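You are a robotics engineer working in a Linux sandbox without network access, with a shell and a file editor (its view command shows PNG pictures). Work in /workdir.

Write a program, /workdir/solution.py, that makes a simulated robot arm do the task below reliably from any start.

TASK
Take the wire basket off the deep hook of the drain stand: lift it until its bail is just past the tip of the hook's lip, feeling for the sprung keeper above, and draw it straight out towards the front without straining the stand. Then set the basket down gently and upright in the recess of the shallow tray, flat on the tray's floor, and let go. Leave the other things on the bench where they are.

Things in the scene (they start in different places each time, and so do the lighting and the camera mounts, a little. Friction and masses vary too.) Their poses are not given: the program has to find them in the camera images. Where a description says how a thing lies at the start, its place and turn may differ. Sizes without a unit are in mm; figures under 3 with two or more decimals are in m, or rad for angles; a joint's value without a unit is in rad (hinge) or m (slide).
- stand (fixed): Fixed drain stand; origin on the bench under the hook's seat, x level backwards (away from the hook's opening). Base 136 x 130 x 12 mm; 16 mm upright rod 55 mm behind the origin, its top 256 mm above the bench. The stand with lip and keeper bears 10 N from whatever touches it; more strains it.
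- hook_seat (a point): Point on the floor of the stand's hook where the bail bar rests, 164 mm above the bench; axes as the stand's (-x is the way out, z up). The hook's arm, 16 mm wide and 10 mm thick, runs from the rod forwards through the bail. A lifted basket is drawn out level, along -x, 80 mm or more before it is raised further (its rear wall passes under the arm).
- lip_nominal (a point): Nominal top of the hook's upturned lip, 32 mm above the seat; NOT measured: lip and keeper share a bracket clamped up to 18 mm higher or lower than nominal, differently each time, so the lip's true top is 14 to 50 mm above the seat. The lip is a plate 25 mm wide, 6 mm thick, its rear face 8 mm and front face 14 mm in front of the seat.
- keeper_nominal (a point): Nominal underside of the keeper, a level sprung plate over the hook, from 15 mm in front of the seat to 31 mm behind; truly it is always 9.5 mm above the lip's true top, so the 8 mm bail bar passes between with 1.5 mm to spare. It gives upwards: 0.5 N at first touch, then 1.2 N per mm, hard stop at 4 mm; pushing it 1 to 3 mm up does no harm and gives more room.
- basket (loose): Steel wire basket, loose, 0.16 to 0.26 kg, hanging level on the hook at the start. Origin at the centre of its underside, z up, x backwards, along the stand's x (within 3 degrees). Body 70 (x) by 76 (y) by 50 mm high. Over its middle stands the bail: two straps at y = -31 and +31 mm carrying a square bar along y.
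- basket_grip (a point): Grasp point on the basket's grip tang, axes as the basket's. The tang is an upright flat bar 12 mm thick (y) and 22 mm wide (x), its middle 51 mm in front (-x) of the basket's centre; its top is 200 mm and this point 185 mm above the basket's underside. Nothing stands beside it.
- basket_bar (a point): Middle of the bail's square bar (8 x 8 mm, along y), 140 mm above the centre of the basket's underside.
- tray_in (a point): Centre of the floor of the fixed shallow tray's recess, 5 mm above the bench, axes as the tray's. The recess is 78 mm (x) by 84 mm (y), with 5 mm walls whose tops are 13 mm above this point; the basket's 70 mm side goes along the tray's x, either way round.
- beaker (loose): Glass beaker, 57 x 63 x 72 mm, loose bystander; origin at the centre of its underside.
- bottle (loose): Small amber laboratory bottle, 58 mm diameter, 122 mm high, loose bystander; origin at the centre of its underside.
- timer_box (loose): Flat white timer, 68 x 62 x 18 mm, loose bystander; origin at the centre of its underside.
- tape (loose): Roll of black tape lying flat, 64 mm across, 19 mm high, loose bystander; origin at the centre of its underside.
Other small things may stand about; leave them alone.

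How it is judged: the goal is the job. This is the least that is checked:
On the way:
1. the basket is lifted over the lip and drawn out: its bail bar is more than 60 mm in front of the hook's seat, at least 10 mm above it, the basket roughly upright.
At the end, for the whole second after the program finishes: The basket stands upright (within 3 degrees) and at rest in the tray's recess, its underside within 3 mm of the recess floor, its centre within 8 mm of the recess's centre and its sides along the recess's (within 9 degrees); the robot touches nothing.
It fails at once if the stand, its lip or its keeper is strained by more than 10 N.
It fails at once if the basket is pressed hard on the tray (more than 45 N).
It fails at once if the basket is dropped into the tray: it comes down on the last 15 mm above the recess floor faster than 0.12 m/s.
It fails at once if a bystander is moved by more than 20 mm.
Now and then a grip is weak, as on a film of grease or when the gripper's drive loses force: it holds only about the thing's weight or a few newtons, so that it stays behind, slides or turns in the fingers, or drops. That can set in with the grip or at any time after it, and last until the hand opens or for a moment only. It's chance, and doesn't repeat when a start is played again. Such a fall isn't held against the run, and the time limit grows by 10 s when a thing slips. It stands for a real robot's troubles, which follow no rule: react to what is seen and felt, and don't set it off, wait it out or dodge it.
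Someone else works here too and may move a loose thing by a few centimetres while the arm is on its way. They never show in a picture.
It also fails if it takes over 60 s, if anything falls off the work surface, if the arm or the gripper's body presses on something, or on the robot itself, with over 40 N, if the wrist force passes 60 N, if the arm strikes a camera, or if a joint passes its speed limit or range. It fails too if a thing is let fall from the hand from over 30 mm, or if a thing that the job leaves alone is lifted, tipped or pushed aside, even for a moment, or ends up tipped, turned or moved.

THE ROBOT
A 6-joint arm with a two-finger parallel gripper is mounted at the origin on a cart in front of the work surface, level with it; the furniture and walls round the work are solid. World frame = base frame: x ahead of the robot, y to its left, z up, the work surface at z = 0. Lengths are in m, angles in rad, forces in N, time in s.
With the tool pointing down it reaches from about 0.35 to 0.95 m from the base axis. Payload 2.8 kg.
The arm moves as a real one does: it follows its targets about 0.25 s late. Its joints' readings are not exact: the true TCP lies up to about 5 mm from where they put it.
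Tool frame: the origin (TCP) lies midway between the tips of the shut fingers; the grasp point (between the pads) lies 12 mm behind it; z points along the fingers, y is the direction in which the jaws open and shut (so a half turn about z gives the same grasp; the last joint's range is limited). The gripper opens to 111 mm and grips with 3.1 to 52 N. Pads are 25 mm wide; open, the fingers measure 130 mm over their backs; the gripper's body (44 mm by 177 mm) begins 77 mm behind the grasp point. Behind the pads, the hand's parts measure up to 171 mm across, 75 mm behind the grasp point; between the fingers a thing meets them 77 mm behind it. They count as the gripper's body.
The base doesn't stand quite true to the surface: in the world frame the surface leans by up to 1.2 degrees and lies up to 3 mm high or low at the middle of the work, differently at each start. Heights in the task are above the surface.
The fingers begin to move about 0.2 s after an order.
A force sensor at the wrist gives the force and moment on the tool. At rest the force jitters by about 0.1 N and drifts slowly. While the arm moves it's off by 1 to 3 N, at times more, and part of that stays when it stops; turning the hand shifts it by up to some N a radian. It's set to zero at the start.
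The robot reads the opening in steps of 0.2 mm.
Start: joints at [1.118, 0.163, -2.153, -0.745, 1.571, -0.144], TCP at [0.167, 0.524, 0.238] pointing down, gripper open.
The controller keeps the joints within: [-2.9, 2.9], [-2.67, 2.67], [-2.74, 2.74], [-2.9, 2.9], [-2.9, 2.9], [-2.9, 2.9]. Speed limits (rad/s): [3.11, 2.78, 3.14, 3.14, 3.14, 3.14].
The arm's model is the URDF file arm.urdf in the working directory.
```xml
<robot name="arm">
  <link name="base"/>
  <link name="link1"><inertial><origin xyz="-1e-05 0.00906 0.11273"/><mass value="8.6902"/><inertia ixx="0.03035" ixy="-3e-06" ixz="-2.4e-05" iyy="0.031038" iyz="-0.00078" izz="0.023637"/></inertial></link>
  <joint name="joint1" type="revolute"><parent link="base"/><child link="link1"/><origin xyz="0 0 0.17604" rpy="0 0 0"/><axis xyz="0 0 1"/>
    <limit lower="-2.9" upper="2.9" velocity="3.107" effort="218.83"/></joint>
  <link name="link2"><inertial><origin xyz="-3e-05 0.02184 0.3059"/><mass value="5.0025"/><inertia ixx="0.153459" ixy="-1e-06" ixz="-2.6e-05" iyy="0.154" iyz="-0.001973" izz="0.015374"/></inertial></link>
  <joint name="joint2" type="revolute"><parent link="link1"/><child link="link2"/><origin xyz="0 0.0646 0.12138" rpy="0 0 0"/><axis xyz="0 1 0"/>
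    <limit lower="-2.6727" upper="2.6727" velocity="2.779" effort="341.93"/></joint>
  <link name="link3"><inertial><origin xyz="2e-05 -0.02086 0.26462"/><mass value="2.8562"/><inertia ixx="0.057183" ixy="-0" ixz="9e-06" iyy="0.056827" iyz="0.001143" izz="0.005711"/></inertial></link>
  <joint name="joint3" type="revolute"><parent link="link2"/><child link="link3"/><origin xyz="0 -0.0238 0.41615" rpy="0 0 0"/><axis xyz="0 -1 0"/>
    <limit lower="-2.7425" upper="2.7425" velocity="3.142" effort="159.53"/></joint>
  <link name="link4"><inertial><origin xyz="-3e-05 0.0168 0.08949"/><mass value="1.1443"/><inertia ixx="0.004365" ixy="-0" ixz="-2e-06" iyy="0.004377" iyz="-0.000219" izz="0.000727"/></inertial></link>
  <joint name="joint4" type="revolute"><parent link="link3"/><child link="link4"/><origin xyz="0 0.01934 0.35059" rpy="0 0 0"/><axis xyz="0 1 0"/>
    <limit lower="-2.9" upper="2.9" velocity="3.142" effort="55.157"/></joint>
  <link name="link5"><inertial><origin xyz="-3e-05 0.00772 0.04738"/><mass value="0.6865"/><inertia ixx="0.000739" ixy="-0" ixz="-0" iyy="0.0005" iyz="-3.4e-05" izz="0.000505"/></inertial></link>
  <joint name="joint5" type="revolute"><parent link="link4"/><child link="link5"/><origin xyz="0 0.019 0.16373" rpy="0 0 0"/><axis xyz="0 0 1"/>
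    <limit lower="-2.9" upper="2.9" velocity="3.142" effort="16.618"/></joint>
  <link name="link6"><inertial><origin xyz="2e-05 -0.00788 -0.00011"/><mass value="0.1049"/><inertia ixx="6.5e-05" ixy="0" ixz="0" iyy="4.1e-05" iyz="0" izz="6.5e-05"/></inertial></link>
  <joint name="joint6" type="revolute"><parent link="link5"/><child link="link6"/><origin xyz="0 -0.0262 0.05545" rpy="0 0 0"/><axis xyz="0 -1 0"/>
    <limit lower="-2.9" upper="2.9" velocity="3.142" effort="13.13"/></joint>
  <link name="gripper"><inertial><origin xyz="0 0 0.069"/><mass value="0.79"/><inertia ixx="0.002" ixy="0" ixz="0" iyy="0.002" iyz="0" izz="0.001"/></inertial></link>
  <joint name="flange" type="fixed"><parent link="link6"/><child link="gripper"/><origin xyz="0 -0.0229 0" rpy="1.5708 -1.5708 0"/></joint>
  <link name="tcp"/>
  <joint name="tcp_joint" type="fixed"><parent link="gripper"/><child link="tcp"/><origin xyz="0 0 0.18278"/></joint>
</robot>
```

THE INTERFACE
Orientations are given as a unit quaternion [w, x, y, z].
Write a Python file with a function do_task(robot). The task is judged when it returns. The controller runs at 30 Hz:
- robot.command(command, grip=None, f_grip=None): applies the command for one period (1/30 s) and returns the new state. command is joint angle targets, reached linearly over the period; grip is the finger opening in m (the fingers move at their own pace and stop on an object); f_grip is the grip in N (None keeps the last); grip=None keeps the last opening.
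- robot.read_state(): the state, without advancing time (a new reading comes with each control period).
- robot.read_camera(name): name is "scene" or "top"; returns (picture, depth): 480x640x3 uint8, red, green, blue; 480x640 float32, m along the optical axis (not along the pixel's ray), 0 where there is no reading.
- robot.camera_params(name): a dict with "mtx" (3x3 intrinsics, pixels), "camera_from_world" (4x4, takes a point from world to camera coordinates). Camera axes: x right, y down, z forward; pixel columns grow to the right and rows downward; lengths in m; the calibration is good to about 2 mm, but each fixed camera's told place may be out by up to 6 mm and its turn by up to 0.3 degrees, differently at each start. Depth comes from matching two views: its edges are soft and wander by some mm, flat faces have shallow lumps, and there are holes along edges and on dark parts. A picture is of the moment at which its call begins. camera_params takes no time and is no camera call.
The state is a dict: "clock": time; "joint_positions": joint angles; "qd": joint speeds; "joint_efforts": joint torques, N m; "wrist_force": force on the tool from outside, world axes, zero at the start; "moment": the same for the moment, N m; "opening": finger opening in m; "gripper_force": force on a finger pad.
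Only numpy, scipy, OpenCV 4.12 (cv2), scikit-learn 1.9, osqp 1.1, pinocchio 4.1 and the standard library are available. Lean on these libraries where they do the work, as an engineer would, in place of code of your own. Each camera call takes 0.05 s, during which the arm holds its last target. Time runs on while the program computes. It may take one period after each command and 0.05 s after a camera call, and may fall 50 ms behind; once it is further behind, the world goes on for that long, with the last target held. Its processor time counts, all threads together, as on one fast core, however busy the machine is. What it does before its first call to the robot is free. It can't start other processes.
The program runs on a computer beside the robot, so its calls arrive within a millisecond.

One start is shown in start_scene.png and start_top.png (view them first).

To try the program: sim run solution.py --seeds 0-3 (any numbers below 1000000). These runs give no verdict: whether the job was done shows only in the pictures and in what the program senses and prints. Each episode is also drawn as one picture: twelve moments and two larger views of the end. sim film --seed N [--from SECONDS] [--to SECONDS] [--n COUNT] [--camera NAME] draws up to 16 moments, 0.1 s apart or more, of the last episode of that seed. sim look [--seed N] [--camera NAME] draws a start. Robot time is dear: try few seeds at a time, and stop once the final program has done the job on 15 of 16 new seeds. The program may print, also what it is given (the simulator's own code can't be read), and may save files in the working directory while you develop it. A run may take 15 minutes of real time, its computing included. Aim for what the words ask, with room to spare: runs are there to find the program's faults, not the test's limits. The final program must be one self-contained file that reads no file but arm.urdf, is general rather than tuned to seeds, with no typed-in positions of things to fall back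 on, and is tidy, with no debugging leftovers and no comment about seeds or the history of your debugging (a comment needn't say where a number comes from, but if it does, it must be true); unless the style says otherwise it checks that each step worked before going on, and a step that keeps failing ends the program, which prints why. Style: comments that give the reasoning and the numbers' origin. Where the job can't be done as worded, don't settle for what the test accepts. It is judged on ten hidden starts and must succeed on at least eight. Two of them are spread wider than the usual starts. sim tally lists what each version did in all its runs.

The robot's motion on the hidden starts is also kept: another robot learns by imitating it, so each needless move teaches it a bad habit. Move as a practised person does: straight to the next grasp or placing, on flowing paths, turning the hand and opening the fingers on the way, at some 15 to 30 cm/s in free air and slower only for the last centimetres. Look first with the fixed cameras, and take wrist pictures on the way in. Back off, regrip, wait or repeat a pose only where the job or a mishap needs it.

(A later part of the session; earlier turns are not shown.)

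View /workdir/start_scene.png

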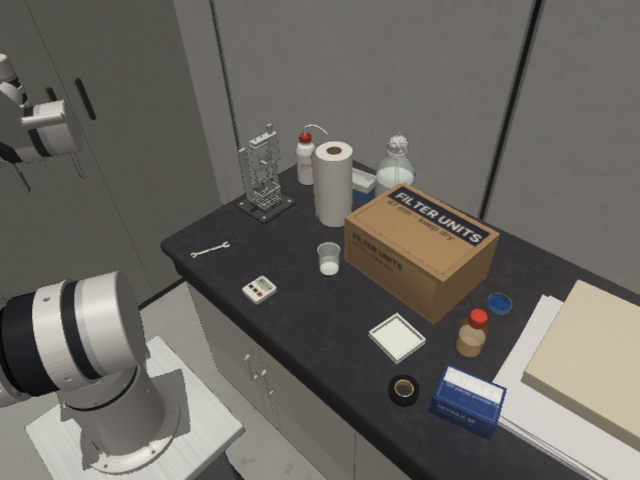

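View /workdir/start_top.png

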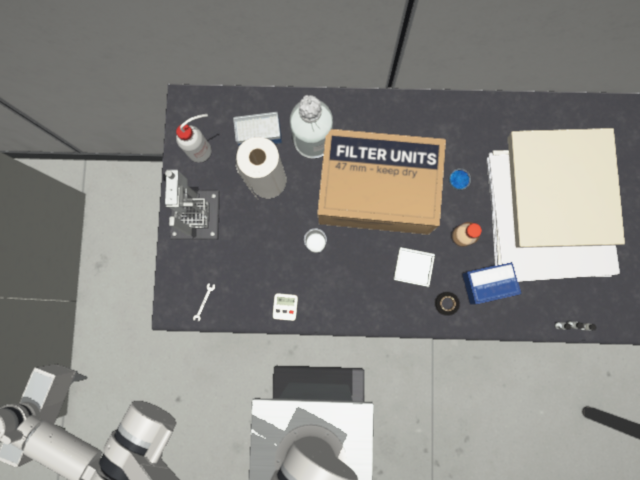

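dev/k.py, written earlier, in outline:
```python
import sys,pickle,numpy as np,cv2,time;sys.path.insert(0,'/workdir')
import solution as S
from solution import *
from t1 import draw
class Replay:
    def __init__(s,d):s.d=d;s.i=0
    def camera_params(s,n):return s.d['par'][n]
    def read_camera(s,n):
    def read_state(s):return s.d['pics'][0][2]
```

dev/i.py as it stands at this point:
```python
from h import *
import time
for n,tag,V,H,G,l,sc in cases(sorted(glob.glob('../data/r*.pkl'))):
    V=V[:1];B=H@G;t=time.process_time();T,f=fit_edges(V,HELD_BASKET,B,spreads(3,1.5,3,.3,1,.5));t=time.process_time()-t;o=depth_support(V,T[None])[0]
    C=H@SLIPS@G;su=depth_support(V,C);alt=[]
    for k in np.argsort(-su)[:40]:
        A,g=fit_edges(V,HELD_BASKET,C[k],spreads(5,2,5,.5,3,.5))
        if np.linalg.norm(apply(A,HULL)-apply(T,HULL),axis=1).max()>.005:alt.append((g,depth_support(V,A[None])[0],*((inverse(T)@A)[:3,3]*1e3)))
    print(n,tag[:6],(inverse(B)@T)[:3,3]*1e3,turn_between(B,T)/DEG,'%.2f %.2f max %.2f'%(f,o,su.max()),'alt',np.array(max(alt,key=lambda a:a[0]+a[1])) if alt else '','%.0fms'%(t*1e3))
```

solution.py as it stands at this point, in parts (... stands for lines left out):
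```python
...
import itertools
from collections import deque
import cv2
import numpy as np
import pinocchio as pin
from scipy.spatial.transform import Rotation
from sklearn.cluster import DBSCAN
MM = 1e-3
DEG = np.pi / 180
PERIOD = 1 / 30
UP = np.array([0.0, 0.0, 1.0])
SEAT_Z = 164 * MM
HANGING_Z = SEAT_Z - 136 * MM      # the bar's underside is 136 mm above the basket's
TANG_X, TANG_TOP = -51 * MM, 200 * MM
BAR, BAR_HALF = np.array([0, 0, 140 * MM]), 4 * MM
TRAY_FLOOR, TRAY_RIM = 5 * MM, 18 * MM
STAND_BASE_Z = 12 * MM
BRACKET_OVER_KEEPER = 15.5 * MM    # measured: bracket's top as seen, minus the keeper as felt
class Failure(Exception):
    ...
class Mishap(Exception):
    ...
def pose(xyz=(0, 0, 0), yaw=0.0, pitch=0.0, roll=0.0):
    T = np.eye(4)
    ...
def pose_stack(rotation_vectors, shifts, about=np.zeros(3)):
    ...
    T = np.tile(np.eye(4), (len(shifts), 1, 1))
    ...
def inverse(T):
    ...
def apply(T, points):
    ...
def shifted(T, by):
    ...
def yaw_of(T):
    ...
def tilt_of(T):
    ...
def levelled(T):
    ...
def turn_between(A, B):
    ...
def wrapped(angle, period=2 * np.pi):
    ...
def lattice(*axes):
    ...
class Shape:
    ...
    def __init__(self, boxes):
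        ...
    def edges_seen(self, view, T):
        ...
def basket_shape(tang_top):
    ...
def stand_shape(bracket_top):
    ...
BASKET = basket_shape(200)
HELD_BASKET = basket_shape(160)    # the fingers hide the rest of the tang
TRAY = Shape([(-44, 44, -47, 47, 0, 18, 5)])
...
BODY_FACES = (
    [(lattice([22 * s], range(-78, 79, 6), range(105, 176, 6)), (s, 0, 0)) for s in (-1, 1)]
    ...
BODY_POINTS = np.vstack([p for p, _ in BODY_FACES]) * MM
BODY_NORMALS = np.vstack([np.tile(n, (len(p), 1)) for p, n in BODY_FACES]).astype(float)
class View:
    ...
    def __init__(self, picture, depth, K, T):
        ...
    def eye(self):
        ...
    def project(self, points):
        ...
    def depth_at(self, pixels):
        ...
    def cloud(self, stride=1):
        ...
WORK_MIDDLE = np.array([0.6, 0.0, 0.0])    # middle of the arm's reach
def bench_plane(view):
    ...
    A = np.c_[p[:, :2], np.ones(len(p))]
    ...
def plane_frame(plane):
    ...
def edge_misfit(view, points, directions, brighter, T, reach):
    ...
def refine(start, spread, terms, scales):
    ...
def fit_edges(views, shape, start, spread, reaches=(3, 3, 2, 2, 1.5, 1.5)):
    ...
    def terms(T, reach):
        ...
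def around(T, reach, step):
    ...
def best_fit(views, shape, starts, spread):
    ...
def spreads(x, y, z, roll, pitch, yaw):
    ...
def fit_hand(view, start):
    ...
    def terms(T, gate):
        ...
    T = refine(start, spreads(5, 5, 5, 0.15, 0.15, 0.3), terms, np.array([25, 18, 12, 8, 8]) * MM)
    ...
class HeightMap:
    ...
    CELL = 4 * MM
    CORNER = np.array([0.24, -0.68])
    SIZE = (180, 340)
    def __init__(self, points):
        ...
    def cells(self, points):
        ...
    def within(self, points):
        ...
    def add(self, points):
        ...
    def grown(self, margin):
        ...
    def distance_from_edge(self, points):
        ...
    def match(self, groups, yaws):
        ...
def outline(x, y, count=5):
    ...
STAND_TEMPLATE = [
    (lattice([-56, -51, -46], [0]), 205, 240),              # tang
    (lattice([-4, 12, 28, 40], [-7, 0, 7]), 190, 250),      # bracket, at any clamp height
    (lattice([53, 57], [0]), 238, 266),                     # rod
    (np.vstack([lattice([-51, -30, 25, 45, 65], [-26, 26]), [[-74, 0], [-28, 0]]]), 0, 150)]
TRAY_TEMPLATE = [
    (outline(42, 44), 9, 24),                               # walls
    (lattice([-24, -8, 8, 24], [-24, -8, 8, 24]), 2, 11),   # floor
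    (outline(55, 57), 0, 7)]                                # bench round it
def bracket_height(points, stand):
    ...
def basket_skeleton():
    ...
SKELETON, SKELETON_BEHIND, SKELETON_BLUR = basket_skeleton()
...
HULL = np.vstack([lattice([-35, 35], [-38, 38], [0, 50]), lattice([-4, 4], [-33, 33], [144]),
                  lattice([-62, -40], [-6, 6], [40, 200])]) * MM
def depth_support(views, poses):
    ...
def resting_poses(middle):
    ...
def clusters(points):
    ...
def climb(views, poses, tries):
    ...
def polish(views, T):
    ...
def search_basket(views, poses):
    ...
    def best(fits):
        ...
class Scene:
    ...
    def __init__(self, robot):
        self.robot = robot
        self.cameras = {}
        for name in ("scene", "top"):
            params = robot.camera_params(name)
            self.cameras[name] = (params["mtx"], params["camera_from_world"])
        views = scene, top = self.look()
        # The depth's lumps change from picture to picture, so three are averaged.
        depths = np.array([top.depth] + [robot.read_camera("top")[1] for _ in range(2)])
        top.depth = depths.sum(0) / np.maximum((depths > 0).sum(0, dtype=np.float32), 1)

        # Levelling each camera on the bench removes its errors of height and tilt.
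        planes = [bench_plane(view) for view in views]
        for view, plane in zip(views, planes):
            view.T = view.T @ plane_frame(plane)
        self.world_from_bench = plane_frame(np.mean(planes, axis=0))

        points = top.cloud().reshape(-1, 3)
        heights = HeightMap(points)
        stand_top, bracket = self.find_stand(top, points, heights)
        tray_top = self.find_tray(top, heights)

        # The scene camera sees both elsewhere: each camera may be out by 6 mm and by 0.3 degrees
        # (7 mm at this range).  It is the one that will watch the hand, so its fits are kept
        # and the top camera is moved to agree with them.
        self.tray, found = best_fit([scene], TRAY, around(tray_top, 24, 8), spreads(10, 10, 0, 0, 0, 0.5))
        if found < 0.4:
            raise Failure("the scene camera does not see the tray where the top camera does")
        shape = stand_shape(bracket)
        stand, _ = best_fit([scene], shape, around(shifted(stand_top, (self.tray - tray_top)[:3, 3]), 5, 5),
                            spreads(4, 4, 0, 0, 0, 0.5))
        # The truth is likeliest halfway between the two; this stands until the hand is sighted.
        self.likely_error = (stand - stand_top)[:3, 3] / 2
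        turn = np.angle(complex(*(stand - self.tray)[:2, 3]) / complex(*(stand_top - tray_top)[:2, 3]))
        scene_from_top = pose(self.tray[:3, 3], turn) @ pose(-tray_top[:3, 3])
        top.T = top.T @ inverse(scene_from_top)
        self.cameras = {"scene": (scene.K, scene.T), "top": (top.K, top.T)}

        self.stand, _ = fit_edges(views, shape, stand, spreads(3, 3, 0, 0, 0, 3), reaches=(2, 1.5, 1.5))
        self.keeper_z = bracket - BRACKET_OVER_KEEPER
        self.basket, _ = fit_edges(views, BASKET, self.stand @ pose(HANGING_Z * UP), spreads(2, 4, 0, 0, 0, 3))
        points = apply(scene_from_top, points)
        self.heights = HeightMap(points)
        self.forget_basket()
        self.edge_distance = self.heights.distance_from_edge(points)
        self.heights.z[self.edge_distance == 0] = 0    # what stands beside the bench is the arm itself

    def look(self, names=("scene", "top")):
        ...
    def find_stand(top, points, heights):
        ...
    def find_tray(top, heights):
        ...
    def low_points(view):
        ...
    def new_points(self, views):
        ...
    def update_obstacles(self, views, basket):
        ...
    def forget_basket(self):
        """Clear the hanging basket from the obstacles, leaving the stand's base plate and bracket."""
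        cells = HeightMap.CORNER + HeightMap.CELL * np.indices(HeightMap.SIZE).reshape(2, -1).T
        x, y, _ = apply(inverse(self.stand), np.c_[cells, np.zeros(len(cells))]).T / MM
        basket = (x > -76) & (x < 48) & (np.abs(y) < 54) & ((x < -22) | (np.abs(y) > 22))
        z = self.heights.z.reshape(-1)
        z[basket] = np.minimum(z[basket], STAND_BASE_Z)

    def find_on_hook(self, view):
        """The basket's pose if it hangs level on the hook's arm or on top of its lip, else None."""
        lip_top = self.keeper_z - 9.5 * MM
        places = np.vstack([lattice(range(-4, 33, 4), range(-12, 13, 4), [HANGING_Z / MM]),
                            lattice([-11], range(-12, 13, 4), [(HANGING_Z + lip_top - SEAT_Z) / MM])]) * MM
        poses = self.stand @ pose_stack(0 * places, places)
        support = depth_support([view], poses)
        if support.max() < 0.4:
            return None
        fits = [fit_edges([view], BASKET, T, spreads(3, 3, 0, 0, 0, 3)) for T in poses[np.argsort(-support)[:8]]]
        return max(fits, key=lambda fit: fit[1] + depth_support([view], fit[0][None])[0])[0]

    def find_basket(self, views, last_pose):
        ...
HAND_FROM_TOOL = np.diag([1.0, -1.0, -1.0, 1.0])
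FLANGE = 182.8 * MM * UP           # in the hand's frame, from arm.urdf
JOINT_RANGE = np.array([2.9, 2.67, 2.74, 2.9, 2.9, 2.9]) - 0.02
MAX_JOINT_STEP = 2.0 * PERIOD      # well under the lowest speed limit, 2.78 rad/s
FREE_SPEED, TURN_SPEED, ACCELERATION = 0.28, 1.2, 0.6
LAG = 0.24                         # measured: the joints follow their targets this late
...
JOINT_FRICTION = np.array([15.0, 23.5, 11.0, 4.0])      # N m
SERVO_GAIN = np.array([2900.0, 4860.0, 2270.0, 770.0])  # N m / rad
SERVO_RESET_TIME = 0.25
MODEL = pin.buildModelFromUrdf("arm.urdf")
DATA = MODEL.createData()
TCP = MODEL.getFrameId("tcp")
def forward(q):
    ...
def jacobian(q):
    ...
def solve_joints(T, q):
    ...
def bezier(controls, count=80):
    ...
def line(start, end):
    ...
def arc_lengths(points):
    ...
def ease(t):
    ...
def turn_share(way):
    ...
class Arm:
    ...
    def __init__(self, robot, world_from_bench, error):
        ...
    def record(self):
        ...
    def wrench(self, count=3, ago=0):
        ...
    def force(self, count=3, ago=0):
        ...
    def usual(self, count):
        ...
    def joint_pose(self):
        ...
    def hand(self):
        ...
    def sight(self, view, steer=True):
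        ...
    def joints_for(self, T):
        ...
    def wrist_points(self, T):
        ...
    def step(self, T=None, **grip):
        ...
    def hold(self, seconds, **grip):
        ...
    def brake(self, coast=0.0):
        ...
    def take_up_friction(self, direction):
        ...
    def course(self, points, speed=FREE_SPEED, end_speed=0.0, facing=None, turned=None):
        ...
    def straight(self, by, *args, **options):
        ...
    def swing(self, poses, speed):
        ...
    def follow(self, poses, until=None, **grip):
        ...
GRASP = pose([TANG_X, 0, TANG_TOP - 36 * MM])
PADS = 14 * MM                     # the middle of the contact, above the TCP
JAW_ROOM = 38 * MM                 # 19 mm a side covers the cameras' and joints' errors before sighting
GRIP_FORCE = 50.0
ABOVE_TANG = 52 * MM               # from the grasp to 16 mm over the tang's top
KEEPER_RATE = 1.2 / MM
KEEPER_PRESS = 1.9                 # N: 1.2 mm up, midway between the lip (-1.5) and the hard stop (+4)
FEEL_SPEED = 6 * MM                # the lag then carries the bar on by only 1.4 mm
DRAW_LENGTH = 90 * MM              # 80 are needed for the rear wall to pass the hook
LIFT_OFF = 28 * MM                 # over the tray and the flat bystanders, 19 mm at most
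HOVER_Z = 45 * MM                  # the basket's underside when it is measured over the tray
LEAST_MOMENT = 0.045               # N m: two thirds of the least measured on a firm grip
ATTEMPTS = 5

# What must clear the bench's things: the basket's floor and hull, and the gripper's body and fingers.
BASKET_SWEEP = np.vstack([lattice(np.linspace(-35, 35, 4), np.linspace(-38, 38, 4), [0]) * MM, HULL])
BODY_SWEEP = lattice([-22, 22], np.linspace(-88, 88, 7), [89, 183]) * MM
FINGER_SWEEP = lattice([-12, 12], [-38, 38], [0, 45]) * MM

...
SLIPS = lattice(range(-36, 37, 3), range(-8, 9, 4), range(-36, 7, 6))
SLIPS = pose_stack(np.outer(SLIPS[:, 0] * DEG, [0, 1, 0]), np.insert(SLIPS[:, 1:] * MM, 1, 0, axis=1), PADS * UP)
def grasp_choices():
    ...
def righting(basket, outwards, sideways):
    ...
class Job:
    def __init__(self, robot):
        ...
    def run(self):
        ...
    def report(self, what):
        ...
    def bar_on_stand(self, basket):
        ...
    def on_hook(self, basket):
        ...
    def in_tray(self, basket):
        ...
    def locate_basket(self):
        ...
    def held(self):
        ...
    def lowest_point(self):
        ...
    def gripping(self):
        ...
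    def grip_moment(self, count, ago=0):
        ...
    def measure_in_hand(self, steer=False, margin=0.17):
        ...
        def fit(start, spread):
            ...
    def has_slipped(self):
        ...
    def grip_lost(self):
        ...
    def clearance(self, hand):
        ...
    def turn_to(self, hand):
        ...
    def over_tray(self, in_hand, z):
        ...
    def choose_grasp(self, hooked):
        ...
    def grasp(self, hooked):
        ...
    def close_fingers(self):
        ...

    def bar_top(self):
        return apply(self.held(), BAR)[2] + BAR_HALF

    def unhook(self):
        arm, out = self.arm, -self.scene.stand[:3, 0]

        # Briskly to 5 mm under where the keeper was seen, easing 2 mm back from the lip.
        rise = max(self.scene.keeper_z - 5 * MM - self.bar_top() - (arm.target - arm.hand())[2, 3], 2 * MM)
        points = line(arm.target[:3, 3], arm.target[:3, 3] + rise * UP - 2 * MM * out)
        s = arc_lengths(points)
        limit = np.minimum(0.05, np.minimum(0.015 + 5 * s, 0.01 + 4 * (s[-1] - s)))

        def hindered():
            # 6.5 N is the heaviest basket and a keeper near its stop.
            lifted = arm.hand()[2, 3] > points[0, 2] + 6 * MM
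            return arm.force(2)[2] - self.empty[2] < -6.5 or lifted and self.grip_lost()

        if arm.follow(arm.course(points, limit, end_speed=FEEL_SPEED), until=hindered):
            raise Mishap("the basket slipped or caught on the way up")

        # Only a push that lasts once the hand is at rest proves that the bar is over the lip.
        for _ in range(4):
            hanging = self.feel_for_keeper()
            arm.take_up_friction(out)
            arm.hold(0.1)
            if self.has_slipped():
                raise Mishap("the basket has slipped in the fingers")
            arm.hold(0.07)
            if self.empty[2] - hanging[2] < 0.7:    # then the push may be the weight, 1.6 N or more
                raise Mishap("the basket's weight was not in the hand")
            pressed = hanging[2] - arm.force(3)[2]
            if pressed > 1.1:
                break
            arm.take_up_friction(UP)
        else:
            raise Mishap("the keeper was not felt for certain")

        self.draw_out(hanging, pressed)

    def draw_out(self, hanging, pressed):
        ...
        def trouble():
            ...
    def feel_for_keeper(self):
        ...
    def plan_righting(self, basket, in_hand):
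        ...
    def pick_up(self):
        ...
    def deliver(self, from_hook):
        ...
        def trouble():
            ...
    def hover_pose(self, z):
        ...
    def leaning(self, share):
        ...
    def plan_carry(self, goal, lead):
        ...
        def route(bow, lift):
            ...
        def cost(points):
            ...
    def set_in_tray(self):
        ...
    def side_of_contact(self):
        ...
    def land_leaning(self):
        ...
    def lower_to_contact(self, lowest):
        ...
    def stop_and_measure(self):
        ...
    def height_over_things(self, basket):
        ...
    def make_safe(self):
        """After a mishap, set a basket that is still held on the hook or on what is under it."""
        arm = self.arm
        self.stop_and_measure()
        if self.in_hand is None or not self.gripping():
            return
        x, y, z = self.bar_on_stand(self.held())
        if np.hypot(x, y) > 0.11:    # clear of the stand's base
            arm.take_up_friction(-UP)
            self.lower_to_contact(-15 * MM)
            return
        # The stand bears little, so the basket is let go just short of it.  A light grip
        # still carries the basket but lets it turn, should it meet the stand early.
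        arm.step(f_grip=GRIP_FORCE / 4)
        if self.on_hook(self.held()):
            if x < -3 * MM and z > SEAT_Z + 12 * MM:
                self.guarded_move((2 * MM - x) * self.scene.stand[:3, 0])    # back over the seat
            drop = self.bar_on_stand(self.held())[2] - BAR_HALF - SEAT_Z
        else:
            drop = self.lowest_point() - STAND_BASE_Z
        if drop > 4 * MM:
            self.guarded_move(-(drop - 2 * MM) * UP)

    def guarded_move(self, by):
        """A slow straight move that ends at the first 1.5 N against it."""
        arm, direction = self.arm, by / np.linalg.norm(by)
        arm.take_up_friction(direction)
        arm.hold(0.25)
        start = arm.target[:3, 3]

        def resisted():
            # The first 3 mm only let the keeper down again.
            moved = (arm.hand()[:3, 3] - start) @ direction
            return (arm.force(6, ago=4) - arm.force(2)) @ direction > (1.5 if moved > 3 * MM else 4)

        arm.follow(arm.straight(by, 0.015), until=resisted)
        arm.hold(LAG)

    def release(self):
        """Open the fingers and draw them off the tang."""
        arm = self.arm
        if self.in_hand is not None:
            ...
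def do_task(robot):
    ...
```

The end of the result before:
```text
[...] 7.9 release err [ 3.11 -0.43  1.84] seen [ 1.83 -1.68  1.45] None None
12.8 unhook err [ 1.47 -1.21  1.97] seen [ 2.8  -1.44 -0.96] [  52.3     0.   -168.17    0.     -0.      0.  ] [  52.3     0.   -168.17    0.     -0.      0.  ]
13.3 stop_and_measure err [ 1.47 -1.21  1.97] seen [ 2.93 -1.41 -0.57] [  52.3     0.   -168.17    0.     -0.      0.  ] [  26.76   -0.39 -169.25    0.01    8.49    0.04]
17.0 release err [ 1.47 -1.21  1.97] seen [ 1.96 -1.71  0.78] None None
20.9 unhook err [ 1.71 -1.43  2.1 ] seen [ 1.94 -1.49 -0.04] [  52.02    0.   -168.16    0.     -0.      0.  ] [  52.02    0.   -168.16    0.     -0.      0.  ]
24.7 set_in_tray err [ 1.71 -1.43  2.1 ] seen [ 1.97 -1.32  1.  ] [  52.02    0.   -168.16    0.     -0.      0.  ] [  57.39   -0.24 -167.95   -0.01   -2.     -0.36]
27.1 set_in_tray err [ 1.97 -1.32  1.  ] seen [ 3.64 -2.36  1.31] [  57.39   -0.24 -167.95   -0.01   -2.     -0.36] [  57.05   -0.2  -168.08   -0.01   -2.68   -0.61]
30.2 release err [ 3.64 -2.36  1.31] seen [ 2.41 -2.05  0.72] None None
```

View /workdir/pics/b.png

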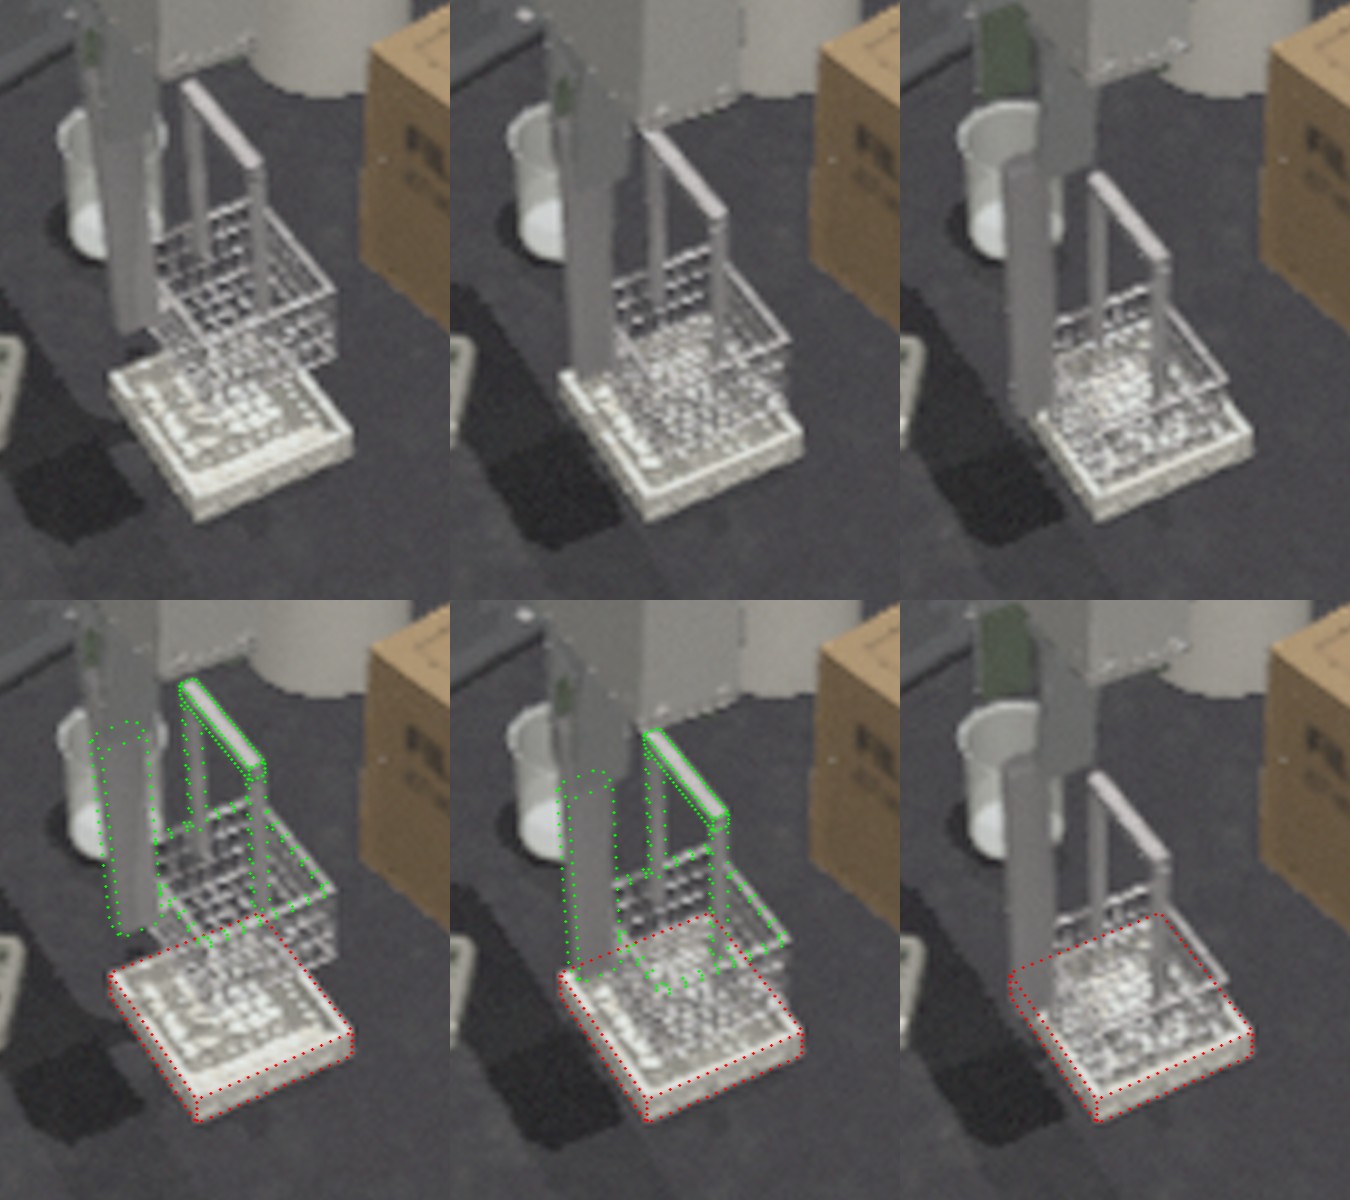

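```bash
cd /workdir && cat dev/o.py | head -40; python - <<'E'
s=open('solution.py').read()
def rep(a,b):
    global s
    assert s.count(a)==1,a
    s=s.replace(a,b)
rep('''        # Briskly to 5 mm under where the keeper was seen, easing 2 mm back from the lip.
        rise = max(self.scene.keeper_z - 5 * MM - self.bar_top() - (arm.target - arm.hand())[2, 3], 2 * MM)
        points = line(arm.target[:3, 3], arm.target[:3, 3] + rise * UP - 2 * MM * out)
''','''        # Briskly to 5 mm under where the keeper was seen.  On the way the bar eases towards the
        # middle of its play: it meets the lip 4 mm before the seat, the rear wall the rod 12 mm behind.
        rise = max(self.scene.keeper_z - 5 * MM - self.bar_top() - (arm.target - arm.hand())[2, 3], 2 * MM)
        forwards = np.clip(self.bar_on_stand(self.held())[0] - 4 * MM, -2 * MM, 4 * MM)
        points = line(arm.target[:3, 3], arm.target[:3, 3] + rise * UP + forwards * out)
''')
rep('''            # 6.5 N is the heaviest basket and a keeper near its stop.
            lifted = arm.hand()[2, 3] > points[0, 2] + 6 * MM
            return arm.force(2)[2] - self.empty[2] < -6.5 or lifted and self.grip_lost()
''','''            # 6.5 N is the heaviest basket and a keeper near its stop; 5 N is half of what the stand bears.
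            load, lifted = arm.force(2) - self.empty[:3], arm.hand()[2, 3] > points[0, 2] + 6 * MM
            return load[2] < -6.5 or abs(load @ out) > 5 or lifted and self.grip_lost()
''')
rep('''        self.basket, _ = fit_edges(views, BASKET, self.stand @ pose(HANGING_Z * UP), spreads(2, 4, 0, 0, 0, 3))
''','''        self.basket = self.fit_hanging(views, lattice([0], range(-12, 13, 3), [HANGING_Z]) * [1, MM, 1])
''')
rep('''    def find_on_hook(self, view):
''','''    def fit_hanging(self, views, places):
        """The level basket's best fit from several places on the stand; one start may catch the wrong edges."""
        fits = [fit_edges(views, BASKET, self.stand @ pose(place), spreads(3, 3, 0, 0, 0, 3)) for place in places]
        return max(fits, key=lambda fit: fit[1] + depth_support(views, fit[0][None])[0])[0]

    def find_on_hook(self, view):
''')
rep('''        poses = self.stand @ pose_stack(0 * places, places)
        support = depth_support([view], poses)
        if support.max() < 0.4:
            return None
        fits = [fit_edges([view], BASKET, T, spreads(3, 3, 0, 0, 0, 3)) for T in poses[np.argsort(-support)[:8]]]
        return max(fits, key=lambda fit: fit[1] + depth_support([view], fit[0][None])[0])[0]
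''','''        support = depth_support([view], self.stand @ pose_stack(0 * places, places))
        return None if support.max() < 0.4 else self.fit_hanging([view], places[np.argsort(-support)[:8]])
''')
rep("lattice([0], range(-12, 13, 3), [HANGING_Z]) * [1, MM, 1])","lattice([0], np.arange(-12, 13, 3) * MM, [HANGING_Z]))")
rep('''        if drop > 4 * MM:
            self.guarded_move(-(drop - 2 * MM) * UP)
''','''        if drop > 6 * MM:
            self.guarded_move(-(drop - 4 * MM) * UP)
''')
rep('''        """A slow straight move that ends at the first 1.5 N against it."""
''','''        """A straight move, creeping over its last millimetres, that ends at the first 1.5 N against it."""
''')
rep('''        arm.follow(arm.straight(by, 0.015), until=resisted)
''','''        points = line(start, start + by)
        to_go = np.linalg.norm(points - points[-1], axis=1)
        arm.follow(arm.course(points, np.interp(to_go, [4 * MM, 14 * MM], [0.008, 0.02])), until=resisted)
''')
rep("ATTEMPTS = 5","ATTEMPTS = 6")
open('solution.py','w').write(s)
E
cd dev; cat > ini.py <<'E'
from k import *
import glob
seen=set()
for f in sorted(glob.glob('../data/r*.pkl')):
    try:d=pickle.load(open(f,'rb'))
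    except Exception:continue
    P=d['pics']
    if len(P)<5 or [p[0] for p in P[:4]]!=['scene','top','top','top']:continue
    key=d['par']['scene']['camera_from_world'].tobytes()
    if key in seen:continue
    seen.add(key);t=time.process_time();sc=Scene(Replay(d));t=time.process_time()-t
    V=[View(*P[k][3],*sc.cameras[P[k][0]]) for k in(0,1)]
    old,_=fit_edges(V,BASKET,sc.stand@pose(HANGING_Z*UP),spreads(2,4,0,0,0,3))
    g=lambda T:np.r_[(inverse(sc.stand)@T)[:2,3]*1e3,yaw_of(inverse(sc.stand)@T)/DEG]
    tg=lambda T:apply(inverse(sc.stand)@T,GRASP[:3,3])[:2]*1e3
    V2=[View(*P[4][3],*sc.cameras['scene'])]
    print(f[-13:-4],g(old),g(sc.basket),'tang diff',tg(sc.basket)-tg(old),'moved margin %.2f'%(depth_support(V2,around(sc.basket,40,5)).max()-depth_support(V2,sc.basket[None])[0]),'%.2f'%t)
E
python ini.py
```

```text
from k import *
import glob,v,t1
src=[(f[-13:-4],Replay(pickle.load(open(f,'rb')))) for f in sorted(glob.glob('../data/r*.pkl'))[2:]]+[(str(s),t1.R(v.load(s))) for s in (0,1)]
seen=set()
for n,r in src:
    key=r.camera_params('top')['camera_from_world'][0,3]
    if key in seen:continue
    seen.add(key);t=time.process_time();sc=Scene(r);t=time.process_time()-t
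    P=[r.d['pics'][k][3] for k in(0,1)] if hasattr(r,'i') else [r.d[k][0] for k in('scene','top')]
    V=[View(*p,*sc.cameras[k]) for p,k in zip(P,('scene','top'))];z=spreads(0,0,0,0,0,0);sh=stand_shape(sc.keeper_z+.0155);rel=inverse(sc.stand)@sc.basket
    i,j=sc.heights.cells(np.array([[.5,-.05],[.61,.06]]))
    print(n,'%.2fs'%t,'cam diff',sc.likely_error[:2]*2e3,'tray',np.array([fit_edges([x],TRAY,sc.tray,z,(1.5,))[1] for x in V]),'stand',np.array([fit_edges([x],sh,sc.stand,z,(1.5,))[1] for x in V]),'basket',rel[:2,3]*1e3,'%.1f'%(yaw_of(rel)/DEG),depth_support(V[:1],sc.basket[None]),'beaker %.0f'%(sc.heights.z[i[0]:i[1],j[0]:j[1]].max()*1e3))
13646_511 [-0.32 -0.88 -0.28] [-0.25 -1.47 -0.28] tang diff [ 0.07 -0.58] moved margin 0.00 1.54
13646_512 [-1.36  3.18 -0.46] [-1.62  4.71 -0.9 ] tang diff [-0.25  1.91] moved margin 0.00 1.19
13899_620 [-2.14 -0.74 -1.5 ] [-2.27 -0.28 -1.51] tang diff [-0.12  0.47] moved margin 0.00 1.47
13901_623 [-2.94 -1.58 -3.26] [-3.   -1.55 -3.23] tang diff [-0.07  0.  ] moved margin 0.00 1.14
13906_619 [-1.53 -0.91 -2.06] [-1.55 -0.9  -2.05] tang diff [-0.03  0.01] moved margin 0.00 1.01
13915_621 [-0.26 -1.08 -2.36] [-0.17 -1.12 -2.5 ] tang diff [0.1  0.09] moved margin 0.02 1.15
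14078_808 [-1.77  2.23 -0.19] [-2.26  3.03 -0.7 ] tang diff [-0.49  1.26] moved margin 0.00 1.27
14108_842 [0.03 4.37 0.01] [-0.04  4.32  0.11] tang diff [-0.07 -0.14] moved margin 0.03 1.27
14155_878 [-0.95 -1.44 -0.95] [-0.66 -2.05 -0.26] tang diff [ 0.29 -1.23] moved margin 0.00 1.44
/r14246_8 [-1.11 -3.71  0.53] [-1.16 -4.32  1.15] tang diff [-0.04 -1.16] moved margin 0.00 1.08
r14248_10 [-1.48  3.96 -1.43] [-1.63  4.79 -1.19] tang diff [-0.16  0.62] moved margin 0.00 1.09
/r14260_7 [0.7  4.13 2.36] [0.42 4.67 1.86] tang diff [-0.29  0.99] moved margin 0.03 0.99
14318_129 [-0.57 -3.4  -0.11] [-0.59 -3.16 -0.01] tang diff [-0.02  0.15] moved margin 0.00 1.17
14321_130 [-2.11  3.98 -0.46] [-2.86  5.36 -2.87] tang diff [-0.69  3.52] moved margin 0.00 1.35
14323_133 [-1.17  0.17  1.52] [-1.13 -0.28  1.48] tang diff [ 0.03 -0.41] moved margin 0.00 1.48
14420_300 [-1.28 -3.85 -1.78] [-1.28 -3.79 -1.71] tang diff [-0. -0.] moved margin 0.00 1.48
14543_472 [-1.93 -1.03 -0.5 ] [-1.97 -1.02 -0.43] tang diff [-0.04 -0.05] moved margin 0.00 1.55
14543_473 [-1.28 -4.62  0.13] [-0.98 -5.44  1.98] tang diff [ 0.33 -2.47] moved margin 0.00 1.36
14573_474 [-1.35  1.24 -0.52] [-1.42  1.55 -0.79] tang diff [-0.07  0.54] moved margin 0.00 1.42
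14699_656 [-0.37  0.83 -2.29] [-0.37  1.35 -2.12] tang diff [-0.01  0.37] moved margin 0.00 1.37
14700_655 [-0.4   4.38 -0.43] [-0.59  5.54 -0.85] tang diff [-0.18  1.54] moved margin 0.10 1.12
14711_658 [-0.71 -4.26 -1.71] [-0.67 -4.91 -1.04] tang diff [ 0.02 -1.25] moved margin 0.00 1.11
14714_654 [-1.11  2.02  0.82] [-1.15  2.22  0.56] tang diff [-0.04  0.43] moved margin 0.07 1.48
14717_686 [-0.31  2.88 -0.98] [-0.29  2.78 -1.01] tang diff [ 0.01 -0.08] moved margin 0.00 1.17
14728_702 [ 0.64 -3.72 -1.88] [ 1.07 -4.86 -1.39] tang diff [ 0.41 -1.58] moved margin 0.03 1.13
14729_710 [ 0.98 -4.8   1.27] [ 1.   -5.28  2.12] tang diff [ 0.04 -1.24] moved margin 0.00 1.42
14741_689 [-0.51 -2.97 -0.43] [-0.24 -3.78  0.43] tang diff [ 0.27 -1.58] moved margin 0.00 1.22
14870_891 [ 0.24 -1.64  1.25] [-0.13 -2.28  1.71] tang diff [-0.36 -1.05] moved margin 0.00 1.14
14890_925 [ 0.41  4.11 -2.63] [ 0.39  4.29 -2.67] tang diff [-0.02  0.22] moved margin 0.02 1.12
14913_959 [-1.63  3.73  2.46] [-1.75  4.09  2.62] tang diff [-0.11  0.23] moved margin 0.00 1.10
r14974_27 [-1.46  3.4  -1.15] [-1.56  3.78 -1.27] tang diff [-0.1   0.48] moved margin 0.00 1.15
15126_196 [ 0.91  0.92 -2.66] [ 0.73  1.05 -2.82] tang diff [-0.17  0.27] moved margin 0.09 1.15
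15559_842 [ 0.69  0.03 -1.63] [ 1.01 -3.86  0.96] tang diff [ 0.31 -6.2 ] moved margin 0.11 1.20
15560_849 [-0.34  1.73  2.03] [-0.32  1.71  2.05] tang diff [ 0.02 -0.04] moved margin 0.00 1.53
15563_846 [ 0.34 -4.17  0.55] [ 0.17 -4.72  0.6 ] tang diff [-0.17 -0.6 ] moved margin 0.02 1.32
15564_845 [-0.05  0.6  -1.3 ] [-0.41  0.85 -1.57] tang diff [-0.36  0.49] moved margin 0.00 1.53
15632_975 [-2.   -3.52 -2.15] [-2.03 -5.52 -0.6 ] tang diff [-0.06 -3.37] moved margin 0.00 1.19
15634_971 [-0.5   0.5   0.19] [-1.02  0.99 -0.13] tang diff [-0.53  0.78] moved margin 0.12 1.30
15642_972 [-1.84 -1.99  0.8 ] [-2.3   6.89 -0.56] tang diff [-0.46 10.1 ] moved margin 0.00 1.60
15647_974 [-0.69  3.17 -2.45] [-0.99  4.09 -2.86] tang diff [-0.28  1.29] moved margin 0.01 1.14
r15650_21 [-1.07 -3.8  -0.96] [-1.15 -5.3   0.94] tang diff [-0.08 -3.19] moved margin 0.00 1.21
15732_157 [-2.46  2.61 -0.91] [-2.93  3.22 -1.1 ] tang diff [-0.48  0.78] moved margin 0.00 1.23
```

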